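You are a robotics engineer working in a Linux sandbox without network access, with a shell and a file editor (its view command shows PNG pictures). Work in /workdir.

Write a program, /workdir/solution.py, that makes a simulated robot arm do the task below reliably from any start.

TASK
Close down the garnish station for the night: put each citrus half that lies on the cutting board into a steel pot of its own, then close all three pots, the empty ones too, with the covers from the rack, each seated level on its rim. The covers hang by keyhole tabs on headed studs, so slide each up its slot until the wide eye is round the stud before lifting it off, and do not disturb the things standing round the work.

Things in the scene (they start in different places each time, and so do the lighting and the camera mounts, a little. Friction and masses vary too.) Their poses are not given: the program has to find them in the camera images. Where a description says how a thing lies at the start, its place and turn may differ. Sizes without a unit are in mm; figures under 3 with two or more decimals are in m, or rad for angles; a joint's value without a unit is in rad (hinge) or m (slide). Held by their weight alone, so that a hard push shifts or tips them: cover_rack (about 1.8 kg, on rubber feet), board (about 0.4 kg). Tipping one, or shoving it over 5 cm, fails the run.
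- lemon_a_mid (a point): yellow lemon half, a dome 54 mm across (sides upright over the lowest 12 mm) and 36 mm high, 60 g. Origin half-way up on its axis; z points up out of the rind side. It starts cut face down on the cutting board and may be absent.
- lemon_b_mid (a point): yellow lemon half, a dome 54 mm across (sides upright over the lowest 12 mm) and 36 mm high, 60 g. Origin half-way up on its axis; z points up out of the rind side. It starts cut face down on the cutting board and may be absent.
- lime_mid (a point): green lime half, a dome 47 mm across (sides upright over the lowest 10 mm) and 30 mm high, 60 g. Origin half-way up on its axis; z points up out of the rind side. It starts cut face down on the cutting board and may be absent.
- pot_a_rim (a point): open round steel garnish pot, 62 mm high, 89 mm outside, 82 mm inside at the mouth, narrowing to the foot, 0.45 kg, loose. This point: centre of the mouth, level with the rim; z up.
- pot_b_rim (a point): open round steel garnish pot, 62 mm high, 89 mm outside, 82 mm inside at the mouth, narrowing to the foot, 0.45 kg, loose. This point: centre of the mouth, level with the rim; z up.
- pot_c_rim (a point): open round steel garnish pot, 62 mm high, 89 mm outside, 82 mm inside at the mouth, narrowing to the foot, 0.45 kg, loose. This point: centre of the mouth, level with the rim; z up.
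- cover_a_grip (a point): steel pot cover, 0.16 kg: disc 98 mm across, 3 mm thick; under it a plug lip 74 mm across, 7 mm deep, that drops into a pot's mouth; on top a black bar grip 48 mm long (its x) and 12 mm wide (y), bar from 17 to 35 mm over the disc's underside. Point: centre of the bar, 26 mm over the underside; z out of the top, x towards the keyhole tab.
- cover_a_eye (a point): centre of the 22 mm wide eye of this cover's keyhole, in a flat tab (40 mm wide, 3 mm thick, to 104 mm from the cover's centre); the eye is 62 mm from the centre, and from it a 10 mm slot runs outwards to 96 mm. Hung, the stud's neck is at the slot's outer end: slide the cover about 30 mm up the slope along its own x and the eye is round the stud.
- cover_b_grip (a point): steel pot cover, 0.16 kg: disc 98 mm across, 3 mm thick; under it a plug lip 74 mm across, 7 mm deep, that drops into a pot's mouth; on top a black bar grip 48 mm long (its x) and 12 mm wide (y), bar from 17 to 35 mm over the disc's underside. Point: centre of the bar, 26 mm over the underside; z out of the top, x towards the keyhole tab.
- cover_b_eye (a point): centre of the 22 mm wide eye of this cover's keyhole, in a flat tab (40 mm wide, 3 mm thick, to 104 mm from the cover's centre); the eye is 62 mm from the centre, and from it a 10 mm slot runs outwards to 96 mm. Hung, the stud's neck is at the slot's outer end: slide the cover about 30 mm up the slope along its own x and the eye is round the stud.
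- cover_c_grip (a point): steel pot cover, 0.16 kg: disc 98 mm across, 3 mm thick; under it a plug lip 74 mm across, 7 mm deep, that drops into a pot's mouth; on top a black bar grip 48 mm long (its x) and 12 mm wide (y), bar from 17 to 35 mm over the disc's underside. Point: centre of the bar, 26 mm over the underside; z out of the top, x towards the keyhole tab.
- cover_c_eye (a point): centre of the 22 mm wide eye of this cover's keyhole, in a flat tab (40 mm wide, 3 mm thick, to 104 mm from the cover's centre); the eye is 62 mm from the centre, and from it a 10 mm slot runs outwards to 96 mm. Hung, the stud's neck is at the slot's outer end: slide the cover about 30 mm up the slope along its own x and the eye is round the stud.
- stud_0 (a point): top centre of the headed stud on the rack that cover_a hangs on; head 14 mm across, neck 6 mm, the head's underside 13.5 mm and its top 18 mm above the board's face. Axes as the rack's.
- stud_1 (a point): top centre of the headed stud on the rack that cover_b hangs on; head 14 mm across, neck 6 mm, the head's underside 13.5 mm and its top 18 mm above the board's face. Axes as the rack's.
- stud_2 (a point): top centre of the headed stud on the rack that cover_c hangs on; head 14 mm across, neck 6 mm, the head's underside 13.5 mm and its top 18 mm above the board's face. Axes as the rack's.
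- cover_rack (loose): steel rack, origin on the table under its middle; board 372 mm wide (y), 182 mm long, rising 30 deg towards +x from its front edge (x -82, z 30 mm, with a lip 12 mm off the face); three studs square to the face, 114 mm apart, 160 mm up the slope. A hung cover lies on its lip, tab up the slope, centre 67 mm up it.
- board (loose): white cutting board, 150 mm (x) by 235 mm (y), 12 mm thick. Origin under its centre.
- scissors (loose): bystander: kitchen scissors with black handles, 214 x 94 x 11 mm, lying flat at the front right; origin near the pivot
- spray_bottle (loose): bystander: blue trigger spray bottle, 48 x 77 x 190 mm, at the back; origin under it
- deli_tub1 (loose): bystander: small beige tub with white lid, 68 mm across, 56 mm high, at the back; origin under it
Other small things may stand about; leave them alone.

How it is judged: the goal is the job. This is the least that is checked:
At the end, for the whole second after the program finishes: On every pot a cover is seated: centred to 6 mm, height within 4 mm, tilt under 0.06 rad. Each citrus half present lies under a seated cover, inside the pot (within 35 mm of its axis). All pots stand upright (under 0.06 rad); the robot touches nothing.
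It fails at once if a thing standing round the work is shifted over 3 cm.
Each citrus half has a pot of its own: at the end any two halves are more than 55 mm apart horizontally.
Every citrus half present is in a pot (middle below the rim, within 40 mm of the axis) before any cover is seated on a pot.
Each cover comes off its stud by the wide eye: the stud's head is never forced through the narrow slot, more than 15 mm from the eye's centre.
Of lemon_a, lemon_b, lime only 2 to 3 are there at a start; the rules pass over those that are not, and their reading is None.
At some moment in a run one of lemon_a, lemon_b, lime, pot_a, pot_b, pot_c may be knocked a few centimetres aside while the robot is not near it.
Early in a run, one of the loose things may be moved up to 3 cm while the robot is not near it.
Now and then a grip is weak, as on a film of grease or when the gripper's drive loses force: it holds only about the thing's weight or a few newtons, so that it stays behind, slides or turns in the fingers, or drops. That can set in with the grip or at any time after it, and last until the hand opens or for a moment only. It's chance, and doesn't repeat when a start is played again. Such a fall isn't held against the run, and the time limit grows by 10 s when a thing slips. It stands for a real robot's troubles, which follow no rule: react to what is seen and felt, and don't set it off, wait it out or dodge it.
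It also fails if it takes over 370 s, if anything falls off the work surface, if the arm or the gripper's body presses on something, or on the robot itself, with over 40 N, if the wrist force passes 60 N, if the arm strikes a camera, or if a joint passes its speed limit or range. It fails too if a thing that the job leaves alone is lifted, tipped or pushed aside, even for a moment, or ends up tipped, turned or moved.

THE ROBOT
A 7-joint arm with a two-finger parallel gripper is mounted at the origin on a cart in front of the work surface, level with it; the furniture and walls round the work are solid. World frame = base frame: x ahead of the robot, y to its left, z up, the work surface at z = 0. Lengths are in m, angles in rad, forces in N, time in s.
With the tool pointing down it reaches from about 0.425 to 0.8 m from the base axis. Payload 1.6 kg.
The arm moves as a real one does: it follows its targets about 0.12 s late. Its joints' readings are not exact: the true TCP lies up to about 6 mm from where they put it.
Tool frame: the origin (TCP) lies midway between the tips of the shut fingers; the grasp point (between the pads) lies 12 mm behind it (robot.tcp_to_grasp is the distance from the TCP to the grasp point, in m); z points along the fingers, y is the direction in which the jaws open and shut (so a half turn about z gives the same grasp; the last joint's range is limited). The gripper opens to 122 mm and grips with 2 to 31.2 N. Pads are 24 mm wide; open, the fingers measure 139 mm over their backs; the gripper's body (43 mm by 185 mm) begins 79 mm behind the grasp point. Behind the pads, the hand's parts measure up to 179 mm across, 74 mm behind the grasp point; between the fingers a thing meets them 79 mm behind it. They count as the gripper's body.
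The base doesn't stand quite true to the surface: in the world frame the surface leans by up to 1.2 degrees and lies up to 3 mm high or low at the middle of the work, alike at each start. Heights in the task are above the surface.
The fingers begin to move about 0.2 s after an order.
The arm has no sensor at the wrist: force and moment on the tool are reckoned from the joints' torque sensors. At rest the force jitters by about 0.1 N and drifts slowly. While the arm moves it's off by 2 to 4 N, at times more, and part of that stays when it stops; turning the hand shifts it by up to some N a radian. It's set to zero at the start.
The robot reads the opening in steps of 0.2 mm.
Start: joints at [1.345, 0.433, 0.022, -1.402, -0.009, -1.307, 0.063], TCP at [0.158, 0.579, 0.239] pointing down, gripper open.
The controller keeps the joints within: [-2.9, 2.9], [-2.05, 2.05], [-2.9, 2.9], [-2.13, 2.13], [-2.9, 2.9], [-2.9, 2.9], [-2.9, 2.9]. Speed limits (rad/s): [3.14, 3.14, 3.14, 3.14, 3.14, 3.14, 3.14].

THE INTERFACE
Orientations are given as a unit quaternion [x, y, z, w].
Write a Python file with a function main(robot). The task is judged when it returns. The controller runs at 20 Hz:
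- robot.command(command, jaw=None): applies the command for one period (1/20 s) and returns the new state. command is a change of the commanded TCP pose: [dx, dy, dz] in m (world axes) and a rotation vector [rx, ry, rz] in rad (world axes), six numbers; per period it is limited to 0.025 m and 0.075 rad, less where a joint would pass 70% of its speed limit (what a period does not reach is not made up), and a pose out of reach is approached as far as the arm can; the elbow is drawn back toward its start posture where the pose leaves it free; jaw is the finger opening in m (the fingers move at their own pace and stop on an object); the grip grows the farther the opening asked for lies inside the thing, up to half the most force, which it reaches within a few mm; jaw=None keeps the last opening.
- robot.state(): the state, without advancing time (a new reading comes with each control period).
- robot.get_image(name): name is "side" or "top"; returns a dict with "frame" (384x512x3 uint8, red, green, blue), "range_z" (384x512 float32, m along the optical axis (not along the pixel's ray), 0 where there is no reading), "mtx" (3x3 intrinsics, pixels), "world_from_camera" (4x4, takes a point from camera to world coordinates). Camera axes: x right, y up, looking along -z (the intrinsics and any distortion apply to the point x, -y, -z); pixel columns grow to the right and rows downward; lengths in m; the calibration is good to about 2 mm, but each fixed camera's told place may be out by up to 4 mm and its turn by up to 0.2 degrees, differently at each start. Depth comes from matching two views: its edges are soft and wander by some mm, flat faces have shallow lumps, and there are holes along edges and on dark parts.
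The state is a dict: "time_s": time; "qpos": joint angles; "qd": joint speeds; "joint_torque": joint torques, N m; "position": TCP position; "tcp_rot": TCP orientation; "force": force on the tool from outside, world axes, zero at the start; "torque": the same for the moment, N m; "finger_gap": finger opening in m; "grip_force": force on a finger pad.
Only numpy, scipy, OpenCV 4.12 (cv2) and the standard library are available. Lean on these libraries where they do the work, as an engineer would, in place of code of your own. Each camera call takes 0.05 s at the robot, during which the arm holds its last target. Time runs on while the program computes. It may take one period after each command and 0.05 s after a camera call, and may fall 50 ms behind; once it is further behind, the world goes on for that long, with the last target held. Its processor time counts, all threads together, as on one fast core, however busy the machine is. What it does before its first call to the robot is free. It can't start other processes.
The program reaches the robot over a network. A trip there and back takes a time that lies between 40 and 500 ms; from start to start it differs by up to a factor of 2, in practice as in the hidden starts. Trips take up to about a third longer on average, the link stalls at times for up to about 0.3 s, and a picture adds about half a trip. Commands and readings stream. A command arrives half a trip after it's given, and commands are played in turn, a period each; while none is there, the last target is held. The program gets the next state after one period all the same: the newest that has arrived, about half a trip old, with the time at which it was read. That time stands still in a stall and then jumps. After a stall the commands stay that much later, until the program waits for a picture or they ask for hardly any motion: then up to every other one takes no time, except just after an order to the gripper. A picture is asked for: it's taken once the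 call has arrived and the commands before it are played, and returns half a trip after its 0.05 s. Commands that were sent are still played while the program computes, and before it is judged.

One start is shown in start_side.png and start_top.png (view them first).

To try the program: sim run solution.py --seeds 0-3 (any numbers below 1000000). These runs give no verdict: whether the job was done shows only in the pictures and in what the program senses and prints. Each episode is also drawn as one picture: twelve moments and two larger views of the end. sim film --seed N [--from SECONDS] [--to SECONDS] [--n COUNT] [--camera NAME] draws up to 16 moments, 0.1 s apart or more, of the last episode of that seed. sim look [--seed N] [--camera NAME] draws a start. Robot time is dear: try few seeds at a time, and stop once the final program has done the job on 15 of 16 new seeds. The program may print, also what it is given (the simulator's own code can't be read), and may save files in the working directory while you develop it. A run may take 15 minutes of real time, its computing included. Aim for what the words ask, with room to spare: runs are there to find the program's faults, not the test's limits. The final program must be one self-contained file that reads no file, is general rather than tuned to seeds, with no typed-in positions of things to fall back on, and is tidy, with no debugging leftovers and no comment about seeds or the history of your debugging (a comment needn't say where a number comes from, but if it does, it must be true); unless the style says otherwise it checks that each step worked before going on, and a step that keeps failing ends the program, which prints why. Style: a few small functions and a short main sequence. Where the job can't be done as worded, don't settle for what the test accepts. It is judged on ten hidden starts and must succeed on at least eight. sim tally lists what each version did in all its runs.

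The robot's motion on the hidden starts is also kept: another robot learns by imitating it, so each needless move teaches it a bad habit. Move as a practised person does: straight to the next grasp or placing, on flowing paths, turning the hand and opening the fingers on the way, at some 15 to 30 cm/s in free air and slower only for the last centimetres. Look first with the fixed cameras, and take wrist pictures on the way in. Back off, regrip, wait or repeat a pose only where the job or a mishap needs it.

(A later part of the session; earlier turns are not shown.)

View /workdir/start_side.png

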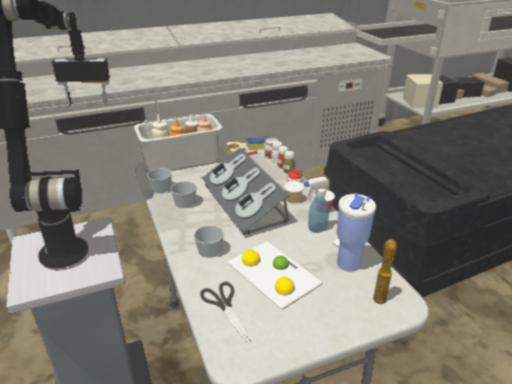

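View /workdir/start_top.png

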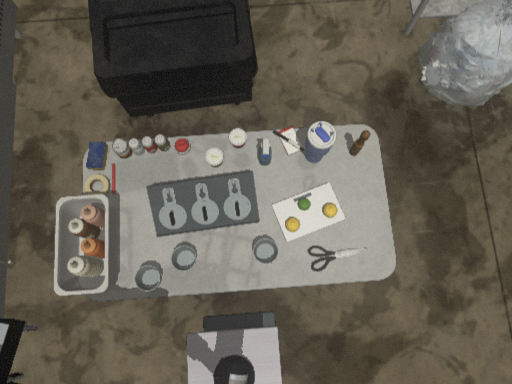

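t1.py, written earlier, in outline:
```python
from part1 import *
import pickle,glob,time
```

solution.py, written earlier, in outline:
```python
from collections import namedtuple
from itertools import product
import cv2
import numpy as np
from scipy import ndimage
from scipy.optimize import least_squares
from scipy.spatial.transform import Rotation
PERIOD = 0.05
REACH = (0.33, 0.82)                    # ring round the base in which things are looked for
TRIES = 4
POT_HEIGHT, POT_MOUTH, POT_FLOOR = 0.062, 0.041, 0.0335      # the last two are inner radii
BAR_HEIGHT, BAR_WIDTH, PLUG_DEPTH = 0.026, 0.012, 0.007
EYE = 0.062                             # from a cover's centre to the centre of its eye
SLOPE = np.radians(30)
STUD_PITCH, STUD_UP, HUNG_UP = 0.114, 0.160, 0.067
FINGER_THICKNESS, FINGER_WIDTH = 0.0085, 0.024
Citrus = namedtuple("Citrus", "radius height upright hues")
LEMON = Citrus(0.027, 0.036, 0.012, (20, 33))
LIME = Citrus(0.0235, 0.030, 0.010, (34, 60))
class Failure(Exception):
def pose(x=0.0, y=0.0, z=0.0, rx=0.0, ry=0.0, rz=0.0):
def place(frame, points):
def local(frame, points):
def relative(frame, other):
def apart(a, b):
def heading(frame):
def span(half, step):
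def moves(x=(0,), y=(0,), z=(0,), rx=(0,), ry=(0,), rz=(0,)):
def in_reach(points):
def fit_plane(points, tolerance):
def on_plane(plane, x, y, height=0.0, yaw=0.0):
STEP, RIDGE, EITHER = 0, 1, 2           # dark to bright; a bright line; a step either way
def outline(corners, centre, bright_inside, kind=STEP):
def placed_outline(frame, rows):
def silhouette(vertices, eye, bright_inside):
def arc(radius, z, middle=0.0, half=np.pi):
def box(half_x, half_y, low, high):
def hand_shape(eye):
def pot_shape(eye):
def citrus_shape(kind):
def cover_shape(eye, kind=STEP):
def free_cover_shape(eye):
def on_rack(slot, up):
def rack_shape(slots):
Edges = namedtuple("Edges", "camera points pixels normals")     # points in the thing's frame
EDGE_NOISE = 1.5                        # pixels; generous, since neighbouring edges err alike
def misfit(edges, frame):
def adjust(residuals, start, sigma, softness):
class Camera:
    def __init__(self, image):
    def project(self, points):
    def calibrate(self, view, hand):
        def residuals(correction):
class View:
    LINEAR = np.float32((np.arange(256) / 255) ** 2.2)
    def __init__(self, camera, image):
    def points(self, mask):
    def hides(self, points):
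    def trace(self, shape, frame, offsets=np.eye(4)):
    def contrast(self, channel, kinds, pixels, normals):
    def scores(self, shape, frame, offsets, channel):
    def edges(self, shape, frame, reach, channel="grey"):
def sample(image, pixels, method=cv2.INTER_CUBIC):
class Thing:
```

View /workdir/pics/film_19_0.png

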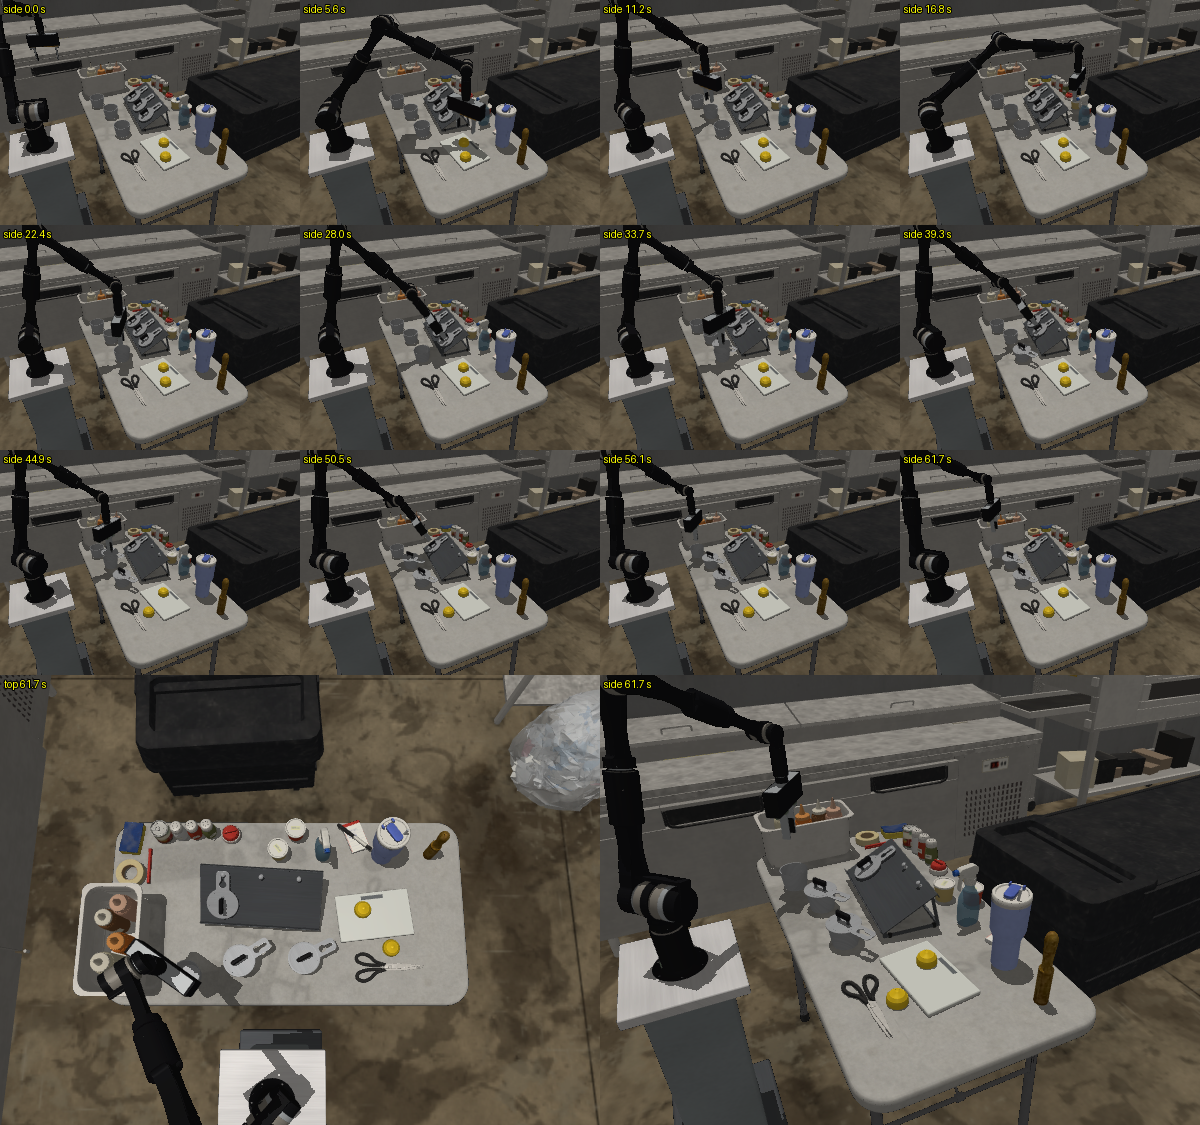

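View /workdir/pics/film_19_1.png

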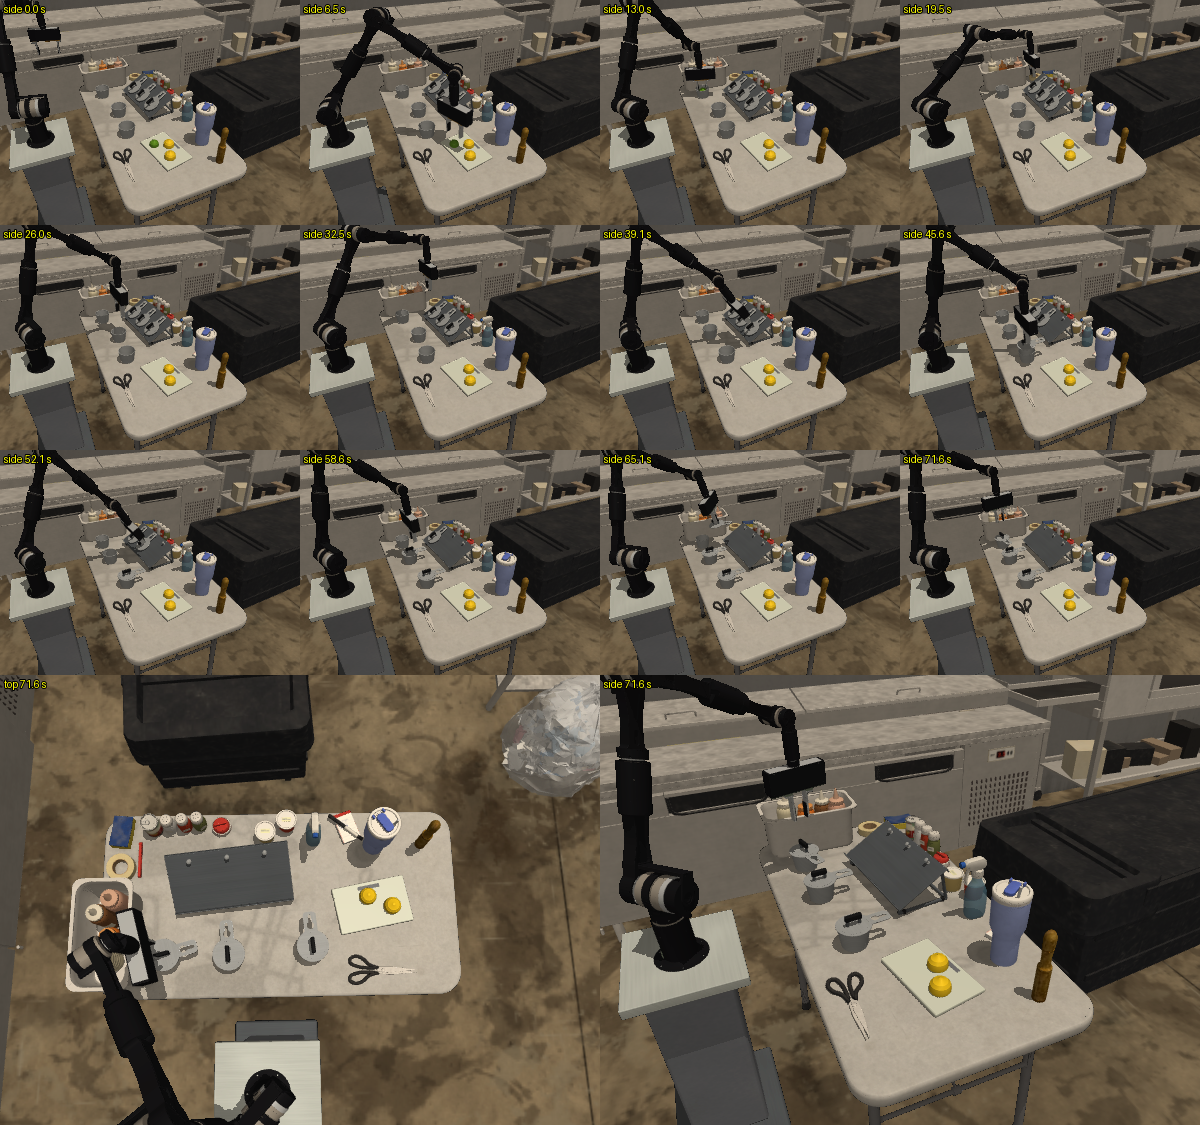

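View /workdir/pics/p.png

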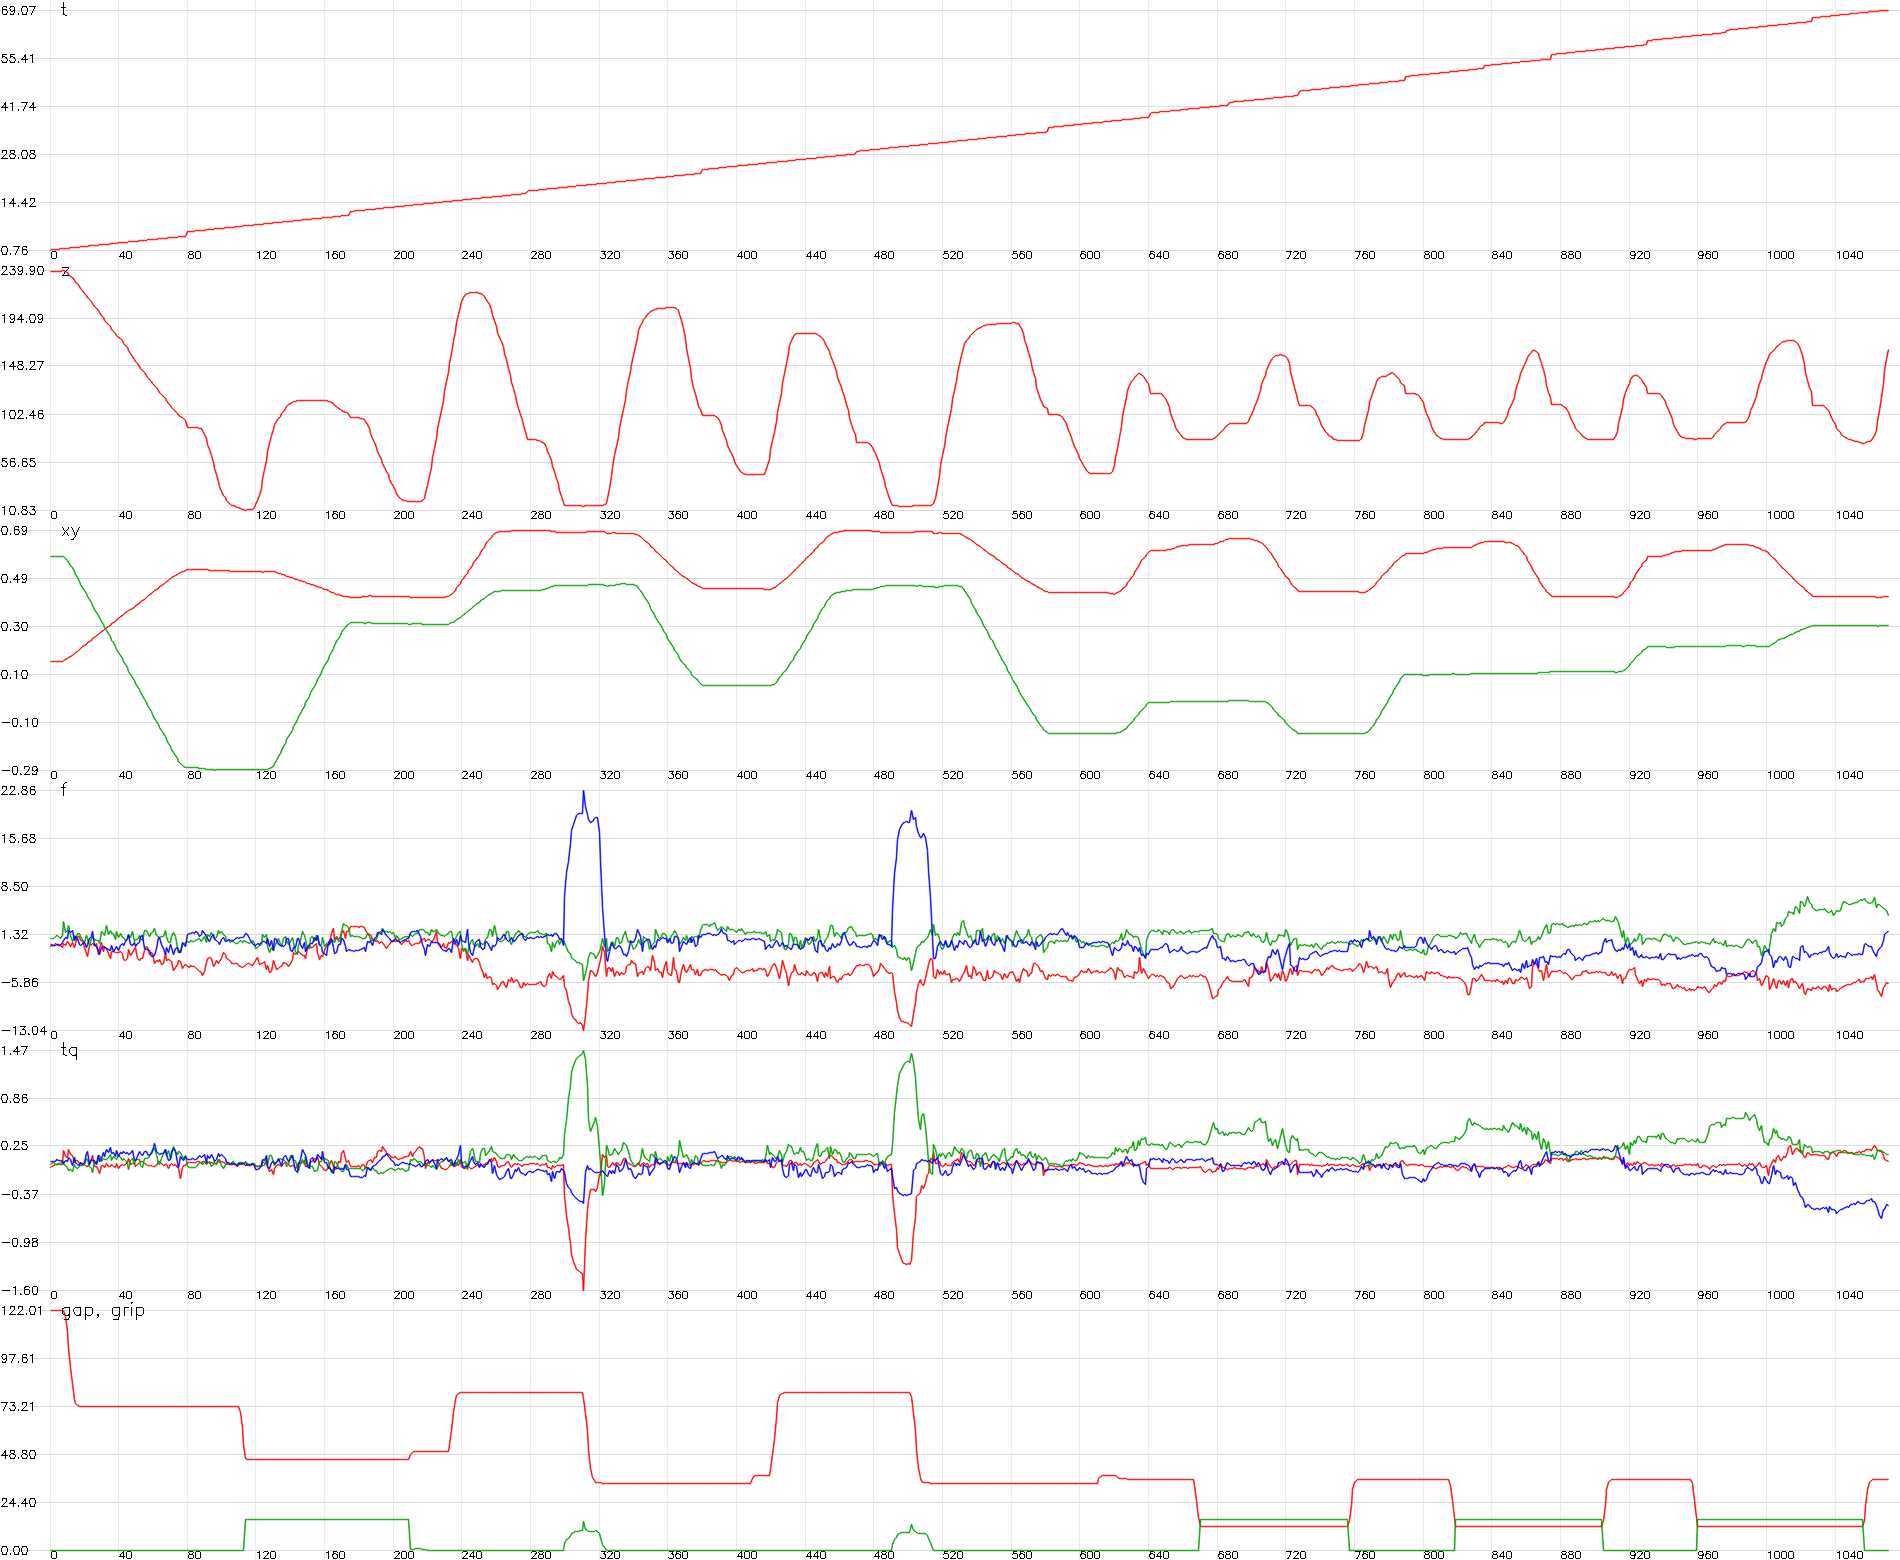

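```bash
cd /workdir; cat > pl2.py <<'E'
import pickle,sys,numpy as np
np.set_printoptions(precision=1,suppress=True,linewidth=170)
log=pickle.load(open('data/run_%s.pkl'%sys.argv[1],'rb'))
a,b=float(sys.argv[2]),float(sys.argv[3]); st=int(sys.argv[4]) if len(sys.argv)>4 else 1
for i,l in enumerate([l for l in log if l[0] in('cmd','img')]):
    s=l[3]
    if a<s['time_s']<b:
        if l[0]=='img': print('IMG',l[1],'%.2f'%s['time_s'],s['position']*1e3)
        elif l[4] is not None and i%st==0: print('%.2f'%s['time_s'],l[4][:3,3]*1e3+l[1][:3]*1e3,s['position']*1e3,s['force'],'%.1f %.1f'%(s['finger_gap']*1e3,s['grip_force']),l[2] and round(l[2],3))
E
python3 pl2.py 0.32808 4 8 2; echo; python3 pl2.py 0.32808 44 48.5 2; echo; python3 pl2.py 0.32588 49 55 2
```

```text
IMG top 5.07 [ 526.5 -284.5   90.5]
IMG side 5.42 [ 526.6 -284.3   90. ]
5.95 [ 526.5 -285.1   89.6] [ 526.5 -285.    89.9] [-3.5  0.3  1.3] 72.9 0.0 0.073
6.05 [ 526.  -285.8   87.1] [ 526.5 -285.    89.9] [-3.4  0.3  1.4] 72.9 0.0 0.073
6.15 [ 524.7 -287.8   80.3] [ 526.4 -284.9   89.9] [-3.5  0.2  1.4] 72.9 0.0 0.073
6.25 [ 523.  -290.4   70. ] [ 526.7 -285.    89.4] [-4.   0.6  1.5] 72.9 0.0 0.073
6.35 [ 521.8 -292.1   58.4] [ 528.  -286.4   88.5] [-4.4  0.3  1.2] 72.9 0.0 0.073
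6.45 [ 521.4 -292.6   46.5] [ 526.6 -288.4   83.1] [-4.3  1.   1.5] 72.9 0.0 0.073
6.55 [ 521.2 -292.7   35.4] [ 525.3 -290.5   73.7] [-2.3  1.3  0.6] 72.9 0.0 0.073
6.65 [ 521.1 -292.7   26.4] [ 523.6 -292.6   62.5] [-2.3  1.5  0.9] 72.9 0.0 0.073
6.75 [ 521.  -292.7   20.3] [ 522.6 -293.5   50.4] [-3.3  0.6  0.6] 72.9 0.0 0.073
6.85 [ 520.9 -292.7   16.6] [ 522.1 -292.7   38.5] [-3.1  1.9  0.1] 72.9 0.0 0.073
6.95 [ 520.9 -292.7   14.9] [ 521.5 -292.5   28.8] [-2.4  1.6  0.4] 72.9 0.0 0.073
7.04 [ 520.9 -292.7   14.6] [ 521.2 -292.5   22.4] [-1.7  0.9  0.2] 72.9 0.0 0.073
7.15 [ 520.9 -292.7   14.6] [ 521.  -292.6   17.6] [-2.5  0.3  0.5] 72.9 0.0 0.027
7.25 [ 520.9 -292.7   14.6] [ 521.  -292.6   15.5] [-3.1  0.2  0.4] 72.9 0.0 0.027
7.35 [ 520.9 -292.7   14.6] [ 520.8 -292.6   14.1] [-3.1 -0.1  0.6] 72.9 0.0 0.027
7.45 [ 520.9 -292.7   14.6] [ 520.5 -292.5   12.9] [-3.4  0.1  0.6] 72.9 0.0 0.027
7.55 [ 520.9 -292.7   15. ] [ 520.1 -292.4   11.7] [-3.6  0.1  0.8] 62.2 0.0 0.027
7.65 [ 520.9 -292.7   19.1] [ 519.8 -292.3   10.8] [-3.4  0.3  1.5] 46.4 15.6 0.027
7.75 [ 520.9 -292.7   29.9] [ 519.9 -292.3   10.9] [-3.1 -0.2  0.6] 46.2 15.6 0.027
7.85 [ 520.9 -292.7   46.1] [ 519.7 -292.    11.7] [-3.3  0.3 -0.1] 46.2 15.6 0.027
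7.95 [ 520.7 -291.8   63.6] [ 520.1 -292.3   15.8] [-2.7 -0.8 -0.3] 46.2 15.6 0.027

44.02 [ 502.7 -100.4  157.7] [577.1 -44.  156.5] [-5.   0.2 -1.3] 11.8 15.6 0.0
44.13 [ 482.1 -114.1  149.4] [552.3 -60.8 158.5] [-5.2  0.7 -0.9] 11.8 15.6 0.0
44.23 [ 464.  -126.1  134.7] [529.4 -76.4 158.8] [-5.6  1.2 -2.8] 11.8 15.6 0.0
44.33 [ 449.3 -135.8  120.2] [508.4 -92.  158.1] [-4.8  0.9 -2.4] 11.8 15.6 0.0
44.42 [ 440.3 -141.8  112.4] [ 492.4 -105.7  155.7] [-5.4  1.5 -0.8] 11.8 15.6 0.0
44.53 [ 437.1 -143.9  110.4] [ 472.4 -120.3  143.5] [-3.9 -0.4 -3.2] 11.8 15.6 0.0
44.63 [ 436.7 -144.1  110.4] [ 455.  -132.   127.4] [-3.7  0.6 -4.1] 11.8 15.6 0.0
44.73 [ 436.7 -144.1  110.4] [ 442.6 -143.   116.6] [-5.  -1.  -3.8] 11.8 15.6 0.0
IMG top 45.10 [ 436.9 -144.8  110.8]
IMG side 45.46 [ 436.5 -144.7  110.5]
46.02 [ 436.7 -144.1  109.2] [ 436.7 -144.1  110.4] [-4.2 -0.3 -2.5] 11.8 15.6 0.0
46.12 [ 436.6 -144.2  104.6] [ 436.7 -144.1  110.4] [-4.3 -0.3 -2.4] 11.8 15.6 0.0
46.23 [ 436.5 -144.2   96.8] [ 436.7 -144.2  110.4] [-4.2 -0.4 -2.3] 11.8 15.6 0.0
46.33 [ 436.4 -144.2   89.7] [ 436.6 -143.9  109.4] [-4.5 -0.2 -1.5] 11.8 15.6 0.0
46.42 [ 436.3 -144.2   85. ] [ 436.8 -143.9  105.5] [-4.  -0.2 -1.3] 11.8 15.6 0.0
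46.52 [ 436.3 -144.2   81.5] [ 436.5 -144.1   99.2] [-4.  -0.5 -1.8] 11.8 15.6 0.0
46.62 [ 436.3 -144.3   78.7] [ 436.1 -144.    91.2] [-4.9 -1.1 -1.9] 11.8 15.6 0.0
46.73 [ 436.2 -144.3   77.3] [ 436.1 -144.1   86. ] [-4.2 -0.5 -1.6] 11.8 15.6 0.0
46.83 [ 436.2 -144.3   76.9] [ 436.2 -144.2   82.3] [-3.9 -0.1 -1.4] 11.8 15.6 0.0
46.92 [ 436.2 -144.3   76.9] [ 436.2 -144.2   79.6] [-3.3  0.2 -1.3] 11.8 15.6 0.0
47.02 [ 436.2 -144.3   76.9] [ 436.2 -144.2   77.7] [-3.8 -0.1 -1.2] 11.8 15.6 0.036
47.12 [ 436.2 -144.3   76.9] [ 436.3 -144.2   77.1] [-4.   0.  -1.2] 11.8 15.6 0.036
47.23 [ 436.2 -144.3   76.9] [ 436.3 -144.2   77. ] [-4.1  0.  -1.2] 11.8 15.6 0.036
47.33 [ 436.2 -144.3   77.4] [ 436.3 -144.2   77. ] [-4.   0.  -1.3] 11.8 15.6 0.036
47.42 [ 436.2 -144.3   81.4] [ 436.5 -144.3   77.2] [-3.9 -0.2  0.2] 15.0 0.0 0.036
47.52 [ 436.7 -143.6   92. ] [ 436.3 -144.2   77.1] [-4.3 -0.1  0.1] 30.6 0.0 0.036
47.62 [ 440.1 -138.3  106. ] [ 436.6 -144.3   77.1] [-3.7 -0.4  0.2] 35.3 0.0 0.036
47.73 [ 448.9 -124.6  118.4] [ 434.6 -143.6   77.4] [-3.2 -0.2  0.1] 35.9 0.0 0.036
47.83 [ 462.  -104.3  127.4] [ 431.6 -143.1   84.8] [-4.4  0.2  0.5] 35.9 0.0 0.036
47.92 [476.6 -81.5 133.2] [ 436.7 -140.5   99.3] [-2.9  0.7  0.6] 35.9 0.0 0.036
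48.02 [491.6 -58.3 135.7] [ 445.2 -130.1  113.8] [-3.6  0.2  1.8] 35.9 0.0 0.036
48.12 [506.7 -34.9 136.1] [ 458.2 -110.5  124.6] [-3.9  0.6  1. ] 35.9 0.0 0.036
48.23 [521.8 -11.3 136.1] [475.6 -88.7 133.5] [-3.5  0.3 -0.3] 35.9 0.0 0.036
48.33 [537.   12.2 135.7] [490.8 -65.3 137.5] [-4.4  0.9  0.7] 35.9 0.0 0.036
48.42 [552.   35.5 133.7] [505.8 -41.6 138.6] [-4.6  0.9 -0.2] 35.9 0.0 0.036

IMG top 49.31 [560.4 153.1 123.9]
IMG side 49.82 [559.9 152.6 122.4]
50.24 [560.1 152.6 122.1] [559.9 152.6 122.4] [ 3.9 -4.8  3.3] 35.9 0.0 0.036
50.33 [561.4 152.5 119.8] [559.9 152.6 122.4] [ 4.1 -4.8  3.4] 35.9 0.0 0.036
50.44 [564.8 152.1 113.5] [559.9 152.6 122.4] [ 4.2 -4.8  3.2] 35.9 0.0 0.036
50.53 [570.  151.6 104.1] [559.9 152.6 122.4] [ 4.1 -4.7  3. ] 35.9 0.0 0.036
50.63 [575.3 151.2  94.5] [560.  152.6 122.2] [ 4.1 -4.7  3.4] 35.9 0.0 0.036
50.73 [579.5 151.   86.9] [560.6 152.6 120.5] [ 3.9 -5.4  3.4] 35.9 0.0 0.036
50.73 [582.2 150.8  82.1] [560.6 152.6 120.5] [ 3.9 -5.4  3.4] 35.9 0.0 0.036
50.93 [583.5 150.7  79.7] [565.7 151.2 106.3] [ 3.7 -5.2  2.7] 35.9 0.0 0.036
51.04 [583.9 150.7  78.9] [569.3 148.2  98.3] [ 3.6 -6.1  2.2] 35.9 0.0 0.036
51.13 [584.  150.7  78.8] [572.8 147.4  97.6] [ 2.7 -6.8  3.1] 35.9 0.0 0.0
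51.24 [584.  150.7  78.8] [576.9 149.6  90.7] [ 3.3 -5.4  2.8] 35.9 0.0 0.0
51.34 [584.  150.7  78.8] [579.9 151.3  84.5] [ 3.9 -4.8  2. ] 35.9 0.0 0.0
51.43 [584.  150.7  78.8] [581.9 152.   81. ] [ 3.6 -4.9  1.8] 35.9 0.0 0.0
51.54 [584.  150.7  78.8] [583.  152.1  79. ] [ 4.  -4.7  2.1] 35.9 0.0 0.0
51.63 [584.1 150.7  78.9] [583.4 153.1  78.4] [ 4.3 -4.4  2.3] 35.9 0.0 0.0
51.74 [585.6 150.6  79.8] [583.7 152.2  78.4] [ 4.5 -5.1  1.9] 35.7 0.0 0.0
51.83 [589.4 150.3  82.1] [584.1 150.4  78.6] [ 4.6 -5.3  2.1] 23.9 0.0 0.0
51.92 [595.2 149.9  85.5] [584.2 149.7  78.8] [ 4.6 -5.5  1.3] 11.8 15.6 0.0
52.03 [601.5 149.5  89.3] [584.2 149.7  78.8] [ 4.6 -5.3  1.7] 11.8 15.6 0.0
52.13 [606.7 149.2  92.4] [584.2 149.7  78.8] [ 4.3 -5.6  1.8] 12.0 12.2 0.0
52.24 [609.7 149.   94.1] [584.3 150.   78.9] [ 3.4 -5.7  0.9] 12.0 12.1 0.0
52.33 [610.5 148.9  94.7] [585.8 150.4  80. ] [ 3.2 -5.3  0.4] 12.0 12.1 0.0
52.43 [610.6 148.9  94.7] [591.  149.9  83.1] [ 2.2 -6.1  0.6] 12.0 12.1 0.0
IMG top 53.13 [610.4 149.   93.6]
53.36 [610.3 148.9  95.1] [610.4 149.1  93.6] [ 4.8 -6.5  0.1] 10.9 12.1 0.0
53.46 [609.4 149.   96.9] [610.4 149.1  93.6] [ 4.8 -6.4  0.4] 10.9 12.1 0.0
53.56 [607.5 149.1 100.3] [610.4 149.   93.6] [ 4.7 -6.5  0.2] 10.9 12.1 0.0
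53.66 [604.8 149.3 105.1] [610.4 149.1  93.6] [ 4.7 -6.5  0.2] 10.9 12.1 0.0
53.75 [601.  149.5 112. ] [610.4 149.1  93.6] [ 4.8 -6.6  0.1] 10.7 12.1 0.0
53.86 [596.5 149.8 121.7] [610.9 149.1  96.4] [ 4.8 -6.6  1.6] 1.9 0.0 0.0
53.96 [592.1 150.5 134.5] [609.7 149.3  99.7] [ 5.1 -6.9  1.5] 0.4 0.0 0.0
54.06 [584.6 153.4 147.8] [607.8 149.9 104.7] [ 4.8 -6.6  2.1] 0.4 0.0 0.0
54.17 [569.2 160.7 158.5] [604.8 150.8 112.3] [ 5.3 -6.5  3.3] 0.4 0.0 0.0
54.27 [546.8 171.5 165.1] [599.3 150.8 120.3] [ 4.  -6.3  3.7] 0.4 0.0 0.0
54.36 [521.9 183.4 168.2] [594.  150.9 130.1] [ 3.5 -5.   3. ] 0.4 0.0 0.0
54.45 [496.7 195.4 169.1] [585.4 150.  139.4] [ 5.  -4.   3.3] 0.4 0.0 0.0
54.56 [471.5 207.5 169. ] [573.9 151.7 152.6] [ 4.6 -5.3  2.3] 0.4 0.0 0.0
54.66 [447.3 219.  166.2] [555.  159.4 161.2] [ 4.4 -6.3  1.3] 0.4 0.0 0.0
54.77 [425.8 229.3 156.8] [529.4 173.2 166.5] [ 4.3 -6.3  1.6] 0.4 0.0 0.0
54.86 [407.3 238.2 140.5] [505.9 186.5 168.1] [ 3.5 -5.6  1.2] 0.4 0.0 0.0
54.97 [392.  245.5 124.1] [479.  199.2 168.4] [ 2.8 -7.1  0.4] 0.4 0.0 0.0
```

```bash
cd /workdir; cat > t4.py <<'E'
from solution import *
from t1 import draw
import pickle,sys
def hand(s):
    h=pose(*s['position']); h[:3,:3]=Rotation.from_quat(s['tcp_rot']).as_matrix()@FLIP; return h
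def looks(key):
    log=pickle.load(open('data/run_%s.pkl'%key,'rb')); cur=[]; out=[]
    for l in log:
        if l[0]=='img': cur.append(l)
        if l[0]=='look':
            cur=cur[2:] if not out else cur
            vs={}
            for _,n,im,s in cur:
                c=Camera(im); c.frame=l[1]['cams'][n]; vs[n]=View(c,im)
            out.append((vs,cur[-1][3],l[1])); cur=[]
    return out
if __name__=='__main__':
  out=[]
  for key in sys.argv[1:]:
    for vs,s,info in looks(key):
        if 0.008<s['finger_gap']<0.014:
            t=Thing(cover_shape if len(vs)==1 else free_cover_shape,hand(s)@np.linalg.inv(GRIP),[.01,.003,.005,FIXED,.1,FIXED])
            for v in vs.values(): out.append(draw(v,[t],(64,64),k=6))
            f0=t.frame; s0=[t.support([v]) for v in vs.values()]; t.refine(list(vs.values()))
            print(s['time_s'],len(vs),s0,coordinates(relative(f0,t.frame))*1e3,t.support(vs.values()))
  out+=[out[0]*0]*5
  cv2.imwrite('pics/p.png',np.vstack([np.hstack(out[i:i+5]) for i in range(0,len(out)-5,5)]))
E
python3 t4.py 0.32588 0.32808
```

View /workdir/pics/p.png

```text
29.9667 1 [np.float64(0.6022727272727273)] [-2.1  1.1 -0.1 -0.  -4.1  0. ] 0.8
33.575 2 [np.float64(0.2236842105263158), np.float64(0.40714285714285714)] [ 1.  -0.1  1.4 -0.   1.6  0. ] 0.3789954337899543
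41.5417 1 [np.float64(0.7058823529411765)] [-1.7  0.6 -0.  -0.   4.5 -0. ] 0.7804878048780488
45.175 2 [np.float64(0.6060606060606061), np.float64(0.5214285714285715)] [ -0.5   0.6   0.4  -0.  -12.4   0. ] 0.5603864734299517
53.1333 1 [np.float64(0.16091954022988506)] [ -2.2  -0.2   0.1   0.  -10.7   0. ] 0.20238095238095238
42.3583 1 [np.float64(0.7341772151898734)] [-2.   0.7 -0.1 -0.   0.3 -0. ] 0.7564102564102564
45.4583 2 [np.float64(0.5652173913043478), np.float64(0.6071428571428571)] [ 0.4  0.1 -0.  -0.  12.3 -0. ] 0.5741626794258373
52.7833 1 [np.float64(0.7439024390243902)] [-1.8  0.  -0.1 -0.   0.3 -0. ] 0.7848101265822784
55.825 2 [np.float64(0.4166666666666667), np.float64(0.45714285714285713)] [ 0.8 -0.3  0.2 -0.  14.3  0. ] 0.44144144144144143
63.0083 1 [np.float64(0.7682926829268293)] [-1.6 -0.4 -0.3 -0.   0.6 -0. ] 0.7530864197530864
66.4833 2 [np.float64(0.4634146341463415), np.float64(0.6071428571428571)] [-3.6  0.7 -0.6  0.  11.  -0. ] 0.6529680365296804
```

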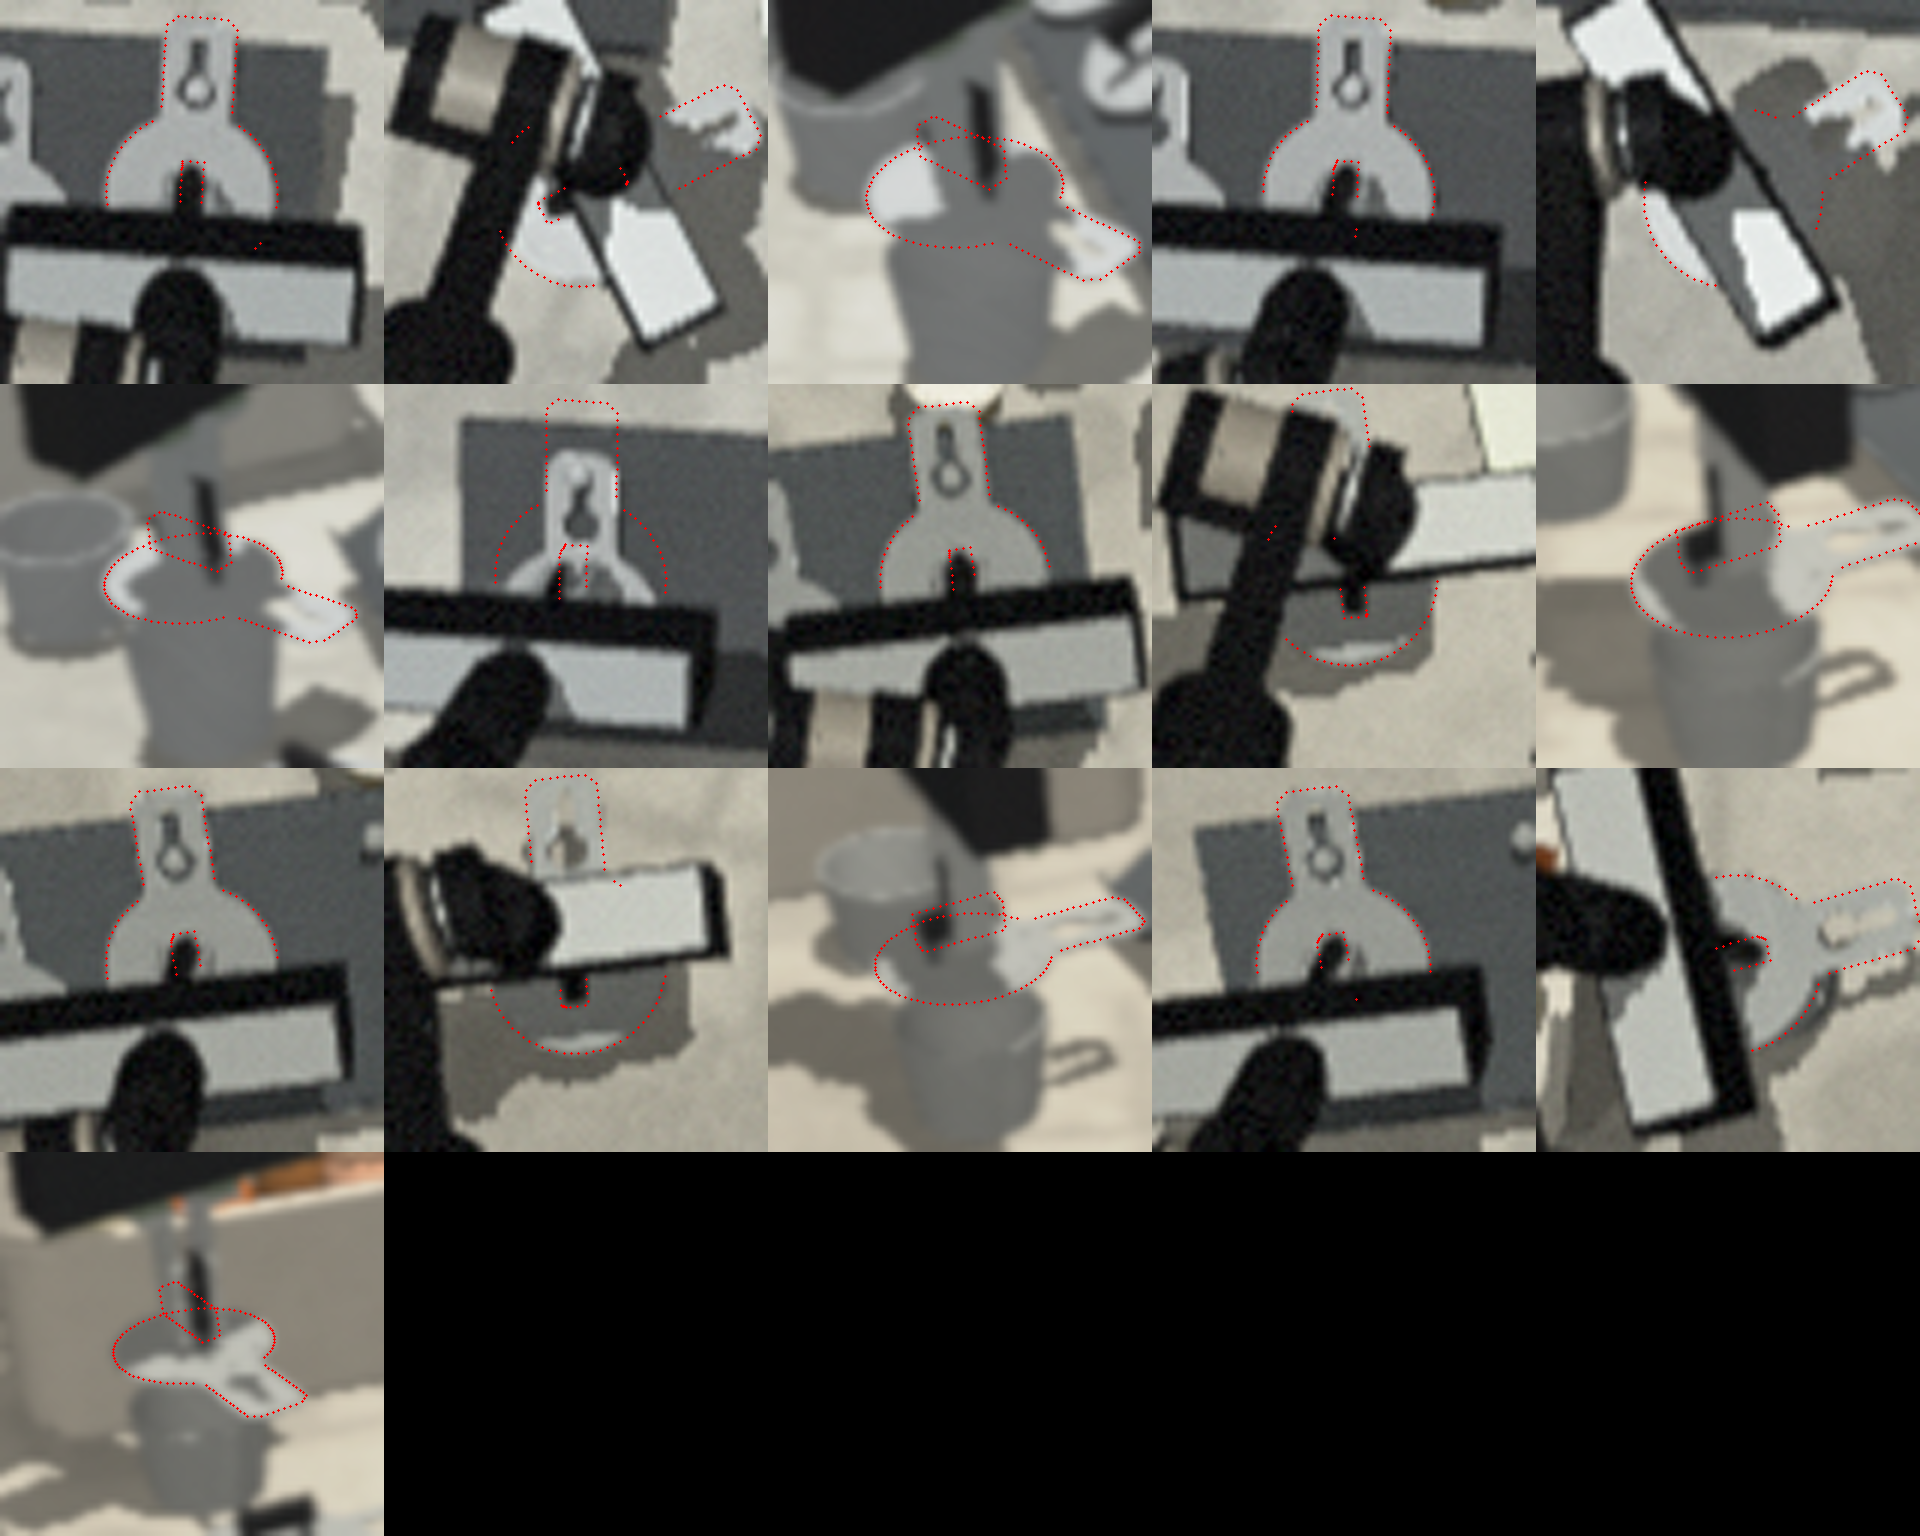

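```bash
cd /workdir; cat > t5.py <<'E'
from t4 import *
for key in sys.argv[1:]:
    L=looks(key)
    vs,s,info=L[0]
    rack=Thing(rack_shape(range(3)),info['rack'],[.02,.02,.02,FIXED,FIXED,.05]); rack.refine(list(vs.values()))
    print('rack',coordinates(relative(info['rack'],rack.frame))*1e3)
    for slot in range(3):
        c=Thing(cover_shape,rack.frame@on_rack(slot,HUNG_UP),[.01,.01,.01,FIXED,.1,.05]); f0=c.frame; c.refine(list(vs.values()))
        print(slot,coordinates(relative(f0,c.frame))*1e3)
        for e in c.evidence:
            r=misfit(e,c.frame); p=e.points; disc=(p[:,2]<.01)&(np.hypot(p[:,0],p[:,1])<.05)
            g=dict(low=disc&(p[:,0]<-.03),up=disc&(p[:,0]>.015),sides=disc&(abs(p[:,0])<.015),tabside=(p[:,0]>.052)&(p[:,0]<.095),tip=p[:,0]>.102,bar=p[:,2]>.01)
            print('    ',{k:round(float(np.median(r[m])),2) for k,m in g.items() if m.any()})
    for f in info['pots']:
        p=Thing(pot_shape,f,[.02,.02,.02,FIXED,FIXED,FIXED]); p.refine(list(vs.values())); e=p.evidence[1]; r=misfit(e,p.frame); z=e.points[:,2]
        print('pot',[round(float(np.median(r[m])),2) for m in (z>-.001,(z<-.001)&(z>-.02),z<-.025) if m.any()])
    for vs,s,info in L:
        o=[]
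        if 'side' not in vs: continue
        v=vs['side']
        for f in info['pots']:
            eye=local(f,v.camera.frame[:3,3]); a=np.arctan2(eye[1],eye[0])
            P=place(f,np.vstack([arc(r,z,a,0.8)[::3] for r,z in ((.041,-.018),(.0395,-.03),(.038,-.042))]))
            px,d=v.camera.project(P); m=sample(v.depth,px[None],cv2.INTER_NEAREST)[0]; dd=(m-d)[m>0]*1e3
            o.append((np.percentile(dd,[10,50,90]),[int(100*(Thing(pot_shape,f,0).support([w]) or -.01)) for w in vs.values()]))
        print('%.0f'%s['time_s'],*o)
E
python3 t5.py 0.32588 0.32808 | sed 's/array//g'
```

```text
rack [ 0.  -0.   0.2 -0.  -0.   0.2]
0 [  0.6  -0.1   1.3   0.  -19.9  -2.4]
     {'low': 0.0, 'up': -0.24, 'sides': -0.49, 'tabside': -0.25, 'tip': 0.01, 'bar': -0.24}
     {'low': -0.0, 'up': 0.02, 'sides': 0.27, 'bar': 0.48}
1 [ 0.1 -0.1  0.3 -0.  -2.4  0.5]
     {'low': -0.24, 'up': -0.25, 'sides': -0.26, 'tabside': -0.24, 'tip': 0.01, 'bar': 0.23}
     {'low': -0.02, 'up': 0.0, 'sides': -0.01, 'tabside': -0.15, 'tip': 0.75, 'bar': 0.48}
2 [-0.5  0.5 -1.  -0.  -9.3 -7.7]
     {'low': -0.25, 'up': -0.25, 'sides': -0.25, 'tabside': 0.25, 'tip': 0.0, 'bar': -0.25}
     {'low': -0.25, 'up': -0.0, 'sides': -0.25, 'tabside': 0.25, 'tip': -0.25, 'bar': 0.25}
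pot [-0.01, -0.5, -0.25]
pot [0.02, -0.37, -0.25]
pot [0.01, -0.51, -0.26]
6 (([-3.8,  0.4,  4.8]), [96, 79]) (([-9. , -2.3, 19.4]), [100, 88]) (([ 1. ,  6.6, 13.7]), [100, 84])
12 (([-5.7, -2. ,  5. ]), [100, 70]) (([-1.3,  5. , 14.8]), [-1, 40]) (([ 2.1,  8.1, 18.7]), [96, 84])
17 (([-3.7,  1.4,  5.5]), [56]) (([-4.3,  2.5, 16.8]), [38]) (([ 2.5,  9.8, 17.7]), [65])
22 (([-7.2, -1.8,  4.1]), [-1, 40]) (([-20.9,  -2.3,   4.2]), [100, 67]) (([ 1. ,  4.4, 14.1]), [100, 79])
27 (([-4.7,  0.1,  7.8]), [75, 15]) (([-3.8,  1.6, 17.3]), [100, 88]) (([-3.5,  4.4,  8.8]), [100, 72])
34 (([-4.9, -1.7,  2.8]), [-1, 31]) (([-99. ,  -8.5,  -0.9]), [100, 93]) (([-1.8,  3. ,  9.3]), [100, 82])
38 (([-15.2,  -2. ,   4.1]), [2, 22]) (([-4.2,  2.8, 22.5]), [-1, 68]) (([ 2.9,  8. , 13.9]), [100, 81])
45 (([-9.8, -1.1,  3.9]), [2, 27]) (([-4.3,  1.4, 15.1]), [-1, 43]) (([-116.5,    3.9,    9.8]), [100, 80])
50 (([-12.1,  -2.6,   3.5]), [2, 27]) (([-9. , -2.7, 14.8]), [7, 13]) (([-0.9,  7.1, 15.4]), [-1, 84])
56 (([-3.5, -1. ,  2.7]), [-1, 27]) (([-6.9, -0.1, 13.4]), [-1, 36]) (([-3.3,  7.4, 16.3]), [-1, 31])
60 (([-7.8, -0.1,  4.7]), [2, 27]) (([-5.5,  1.7, 15.4]), [-1, 31]) (([ 0.9,  6.4, 14.9]), [-1, 38])
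rack [ 0.1 -0.  -0.2  0.  -0.   0.4]
0 [ -0.3  -0.3  -2.4  -0.  -27.    2.4]
     {'low': 0.01, 'up': -0.01, 'sides': -0.25, 'tabside': -0.01, 'tip': 0.13, 'bar': 0.0}
     {'tabside': -0.0, 'tip': -0.12}
1 [  0.2   0.5  -0.6  -0.  -24.9 -10.7]
     {'low': -0.2, 'up': -0.01, 'sides': -0.48, 'tabside': -0.23, 'tip': 0.01, 'bar': -0.0}
     {'low': 0.83, 'up': -0.21, 'sides': 0.83, 'tabside': 0.27, 'bar': 0.45}
2 [ 0.   0.1  0.2 -0.  -3.1 -3.8]
     {'low': -0.25, 'up': -0.01, 'sides': -0.24, 'tabside': -0.02, 'tip': -0.0, 'bar': 0.01}
     {'low': 0.0, 'up': -0.01, 'sides': -0.01, 'tabside': 0.24, 'tip': -0.25, 'bar': 0.25}
pot [-0.02, -0.45, -0.32]
pot [0.0, -0.23, -0.48]
pot [0.01, -0.23, -0.23]
5 (([-4.7, -1.6,  2.7]), [80, 63]) (([-14.7, -10.7,  -3.7]), [100, 70]) (([-18.1, -10.6,  -5.1]), [100, 70])
11 (([-0.7,  3.5,  9.3]), [100, 70]) (([-12.3,  -5.5,   2.9]), [97, 70]) (([-16.3,  -8.9,  -3.6]), [-1, 63])
17 (([-4.4,  1.1,  7.6]), [70]) (([-14.3,  -4.8,  13.9]), [70]) (([-9.3, -5.6, -0.5]), [70])
23 (([-6.1, -1.2,  5.2]), [100, 70]) (([-12.2,  -6.1,   5.1]), [-1, 38]) (([-8.5, -3.1,  2.7]), [100, 70])
28 (([-4.1, -0.9,  6.5]), [70]) (([-10.4,  -6.6,   6.6]), [70]) (([-12.1,  -6.5,  -1.5]), [72])
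35 (([-5.1,  0.3,  6.7]), [-1, 38]) (([-170. ,  -10.1,   -5.1]), [100, 64]) (([-11.7,  -5.6,  -0. ]), [97, 72])
39 (([-6.4, -2. ,  3.4]), [100, 72]) (([-7.6, -1.6,  6.5]), [92, 36]) (([-14.4,  -7.9,   0.2]), [100, 75])
45 (([-2.2,  0.9,  5.9]), [-1, 31]) (([-5.2,  0.8,  7.6]), [100, 68]) (([-11. ,  -4.8,   1.5]), [97, 75])
50 (([-3.6,  0.8,  7.4]), [-1, 61]) (([-9. , -2.7,  3.6]), [72, 54]) (([-10.1,  -4.5,  -0.2]), [97, 75])
56 (([-5.4, -2.1,  3.6]), [-1, 61]) (([-7.4, -2.4,  3.8]), [-1, 36]) (([-184.3,  -44.4,   -0.9]), [100, 65])
60 (([-5.8, -2.2,  4. ]), [-1, 61]) (([-7.6, -3. ,  2.2]), [2, 45]) (([-14.3,  -7.7,  -0.8]), [-1, 27])
66 (([-4.6,  0.1,  5.5]), [-1, 59]) (([-11.8,  -4.1,   2.4]), [2, 50]) (([-12. ,  -5.9,  -0.1]), [-1, 30])
70 (([-3.7,  1.2,  9. ]), [-1, 59]) (([-6.9, -1.2,  6.5]), [5, 43]) (([-35.7, -10.8,  -3.4]), [-1, 38])
```

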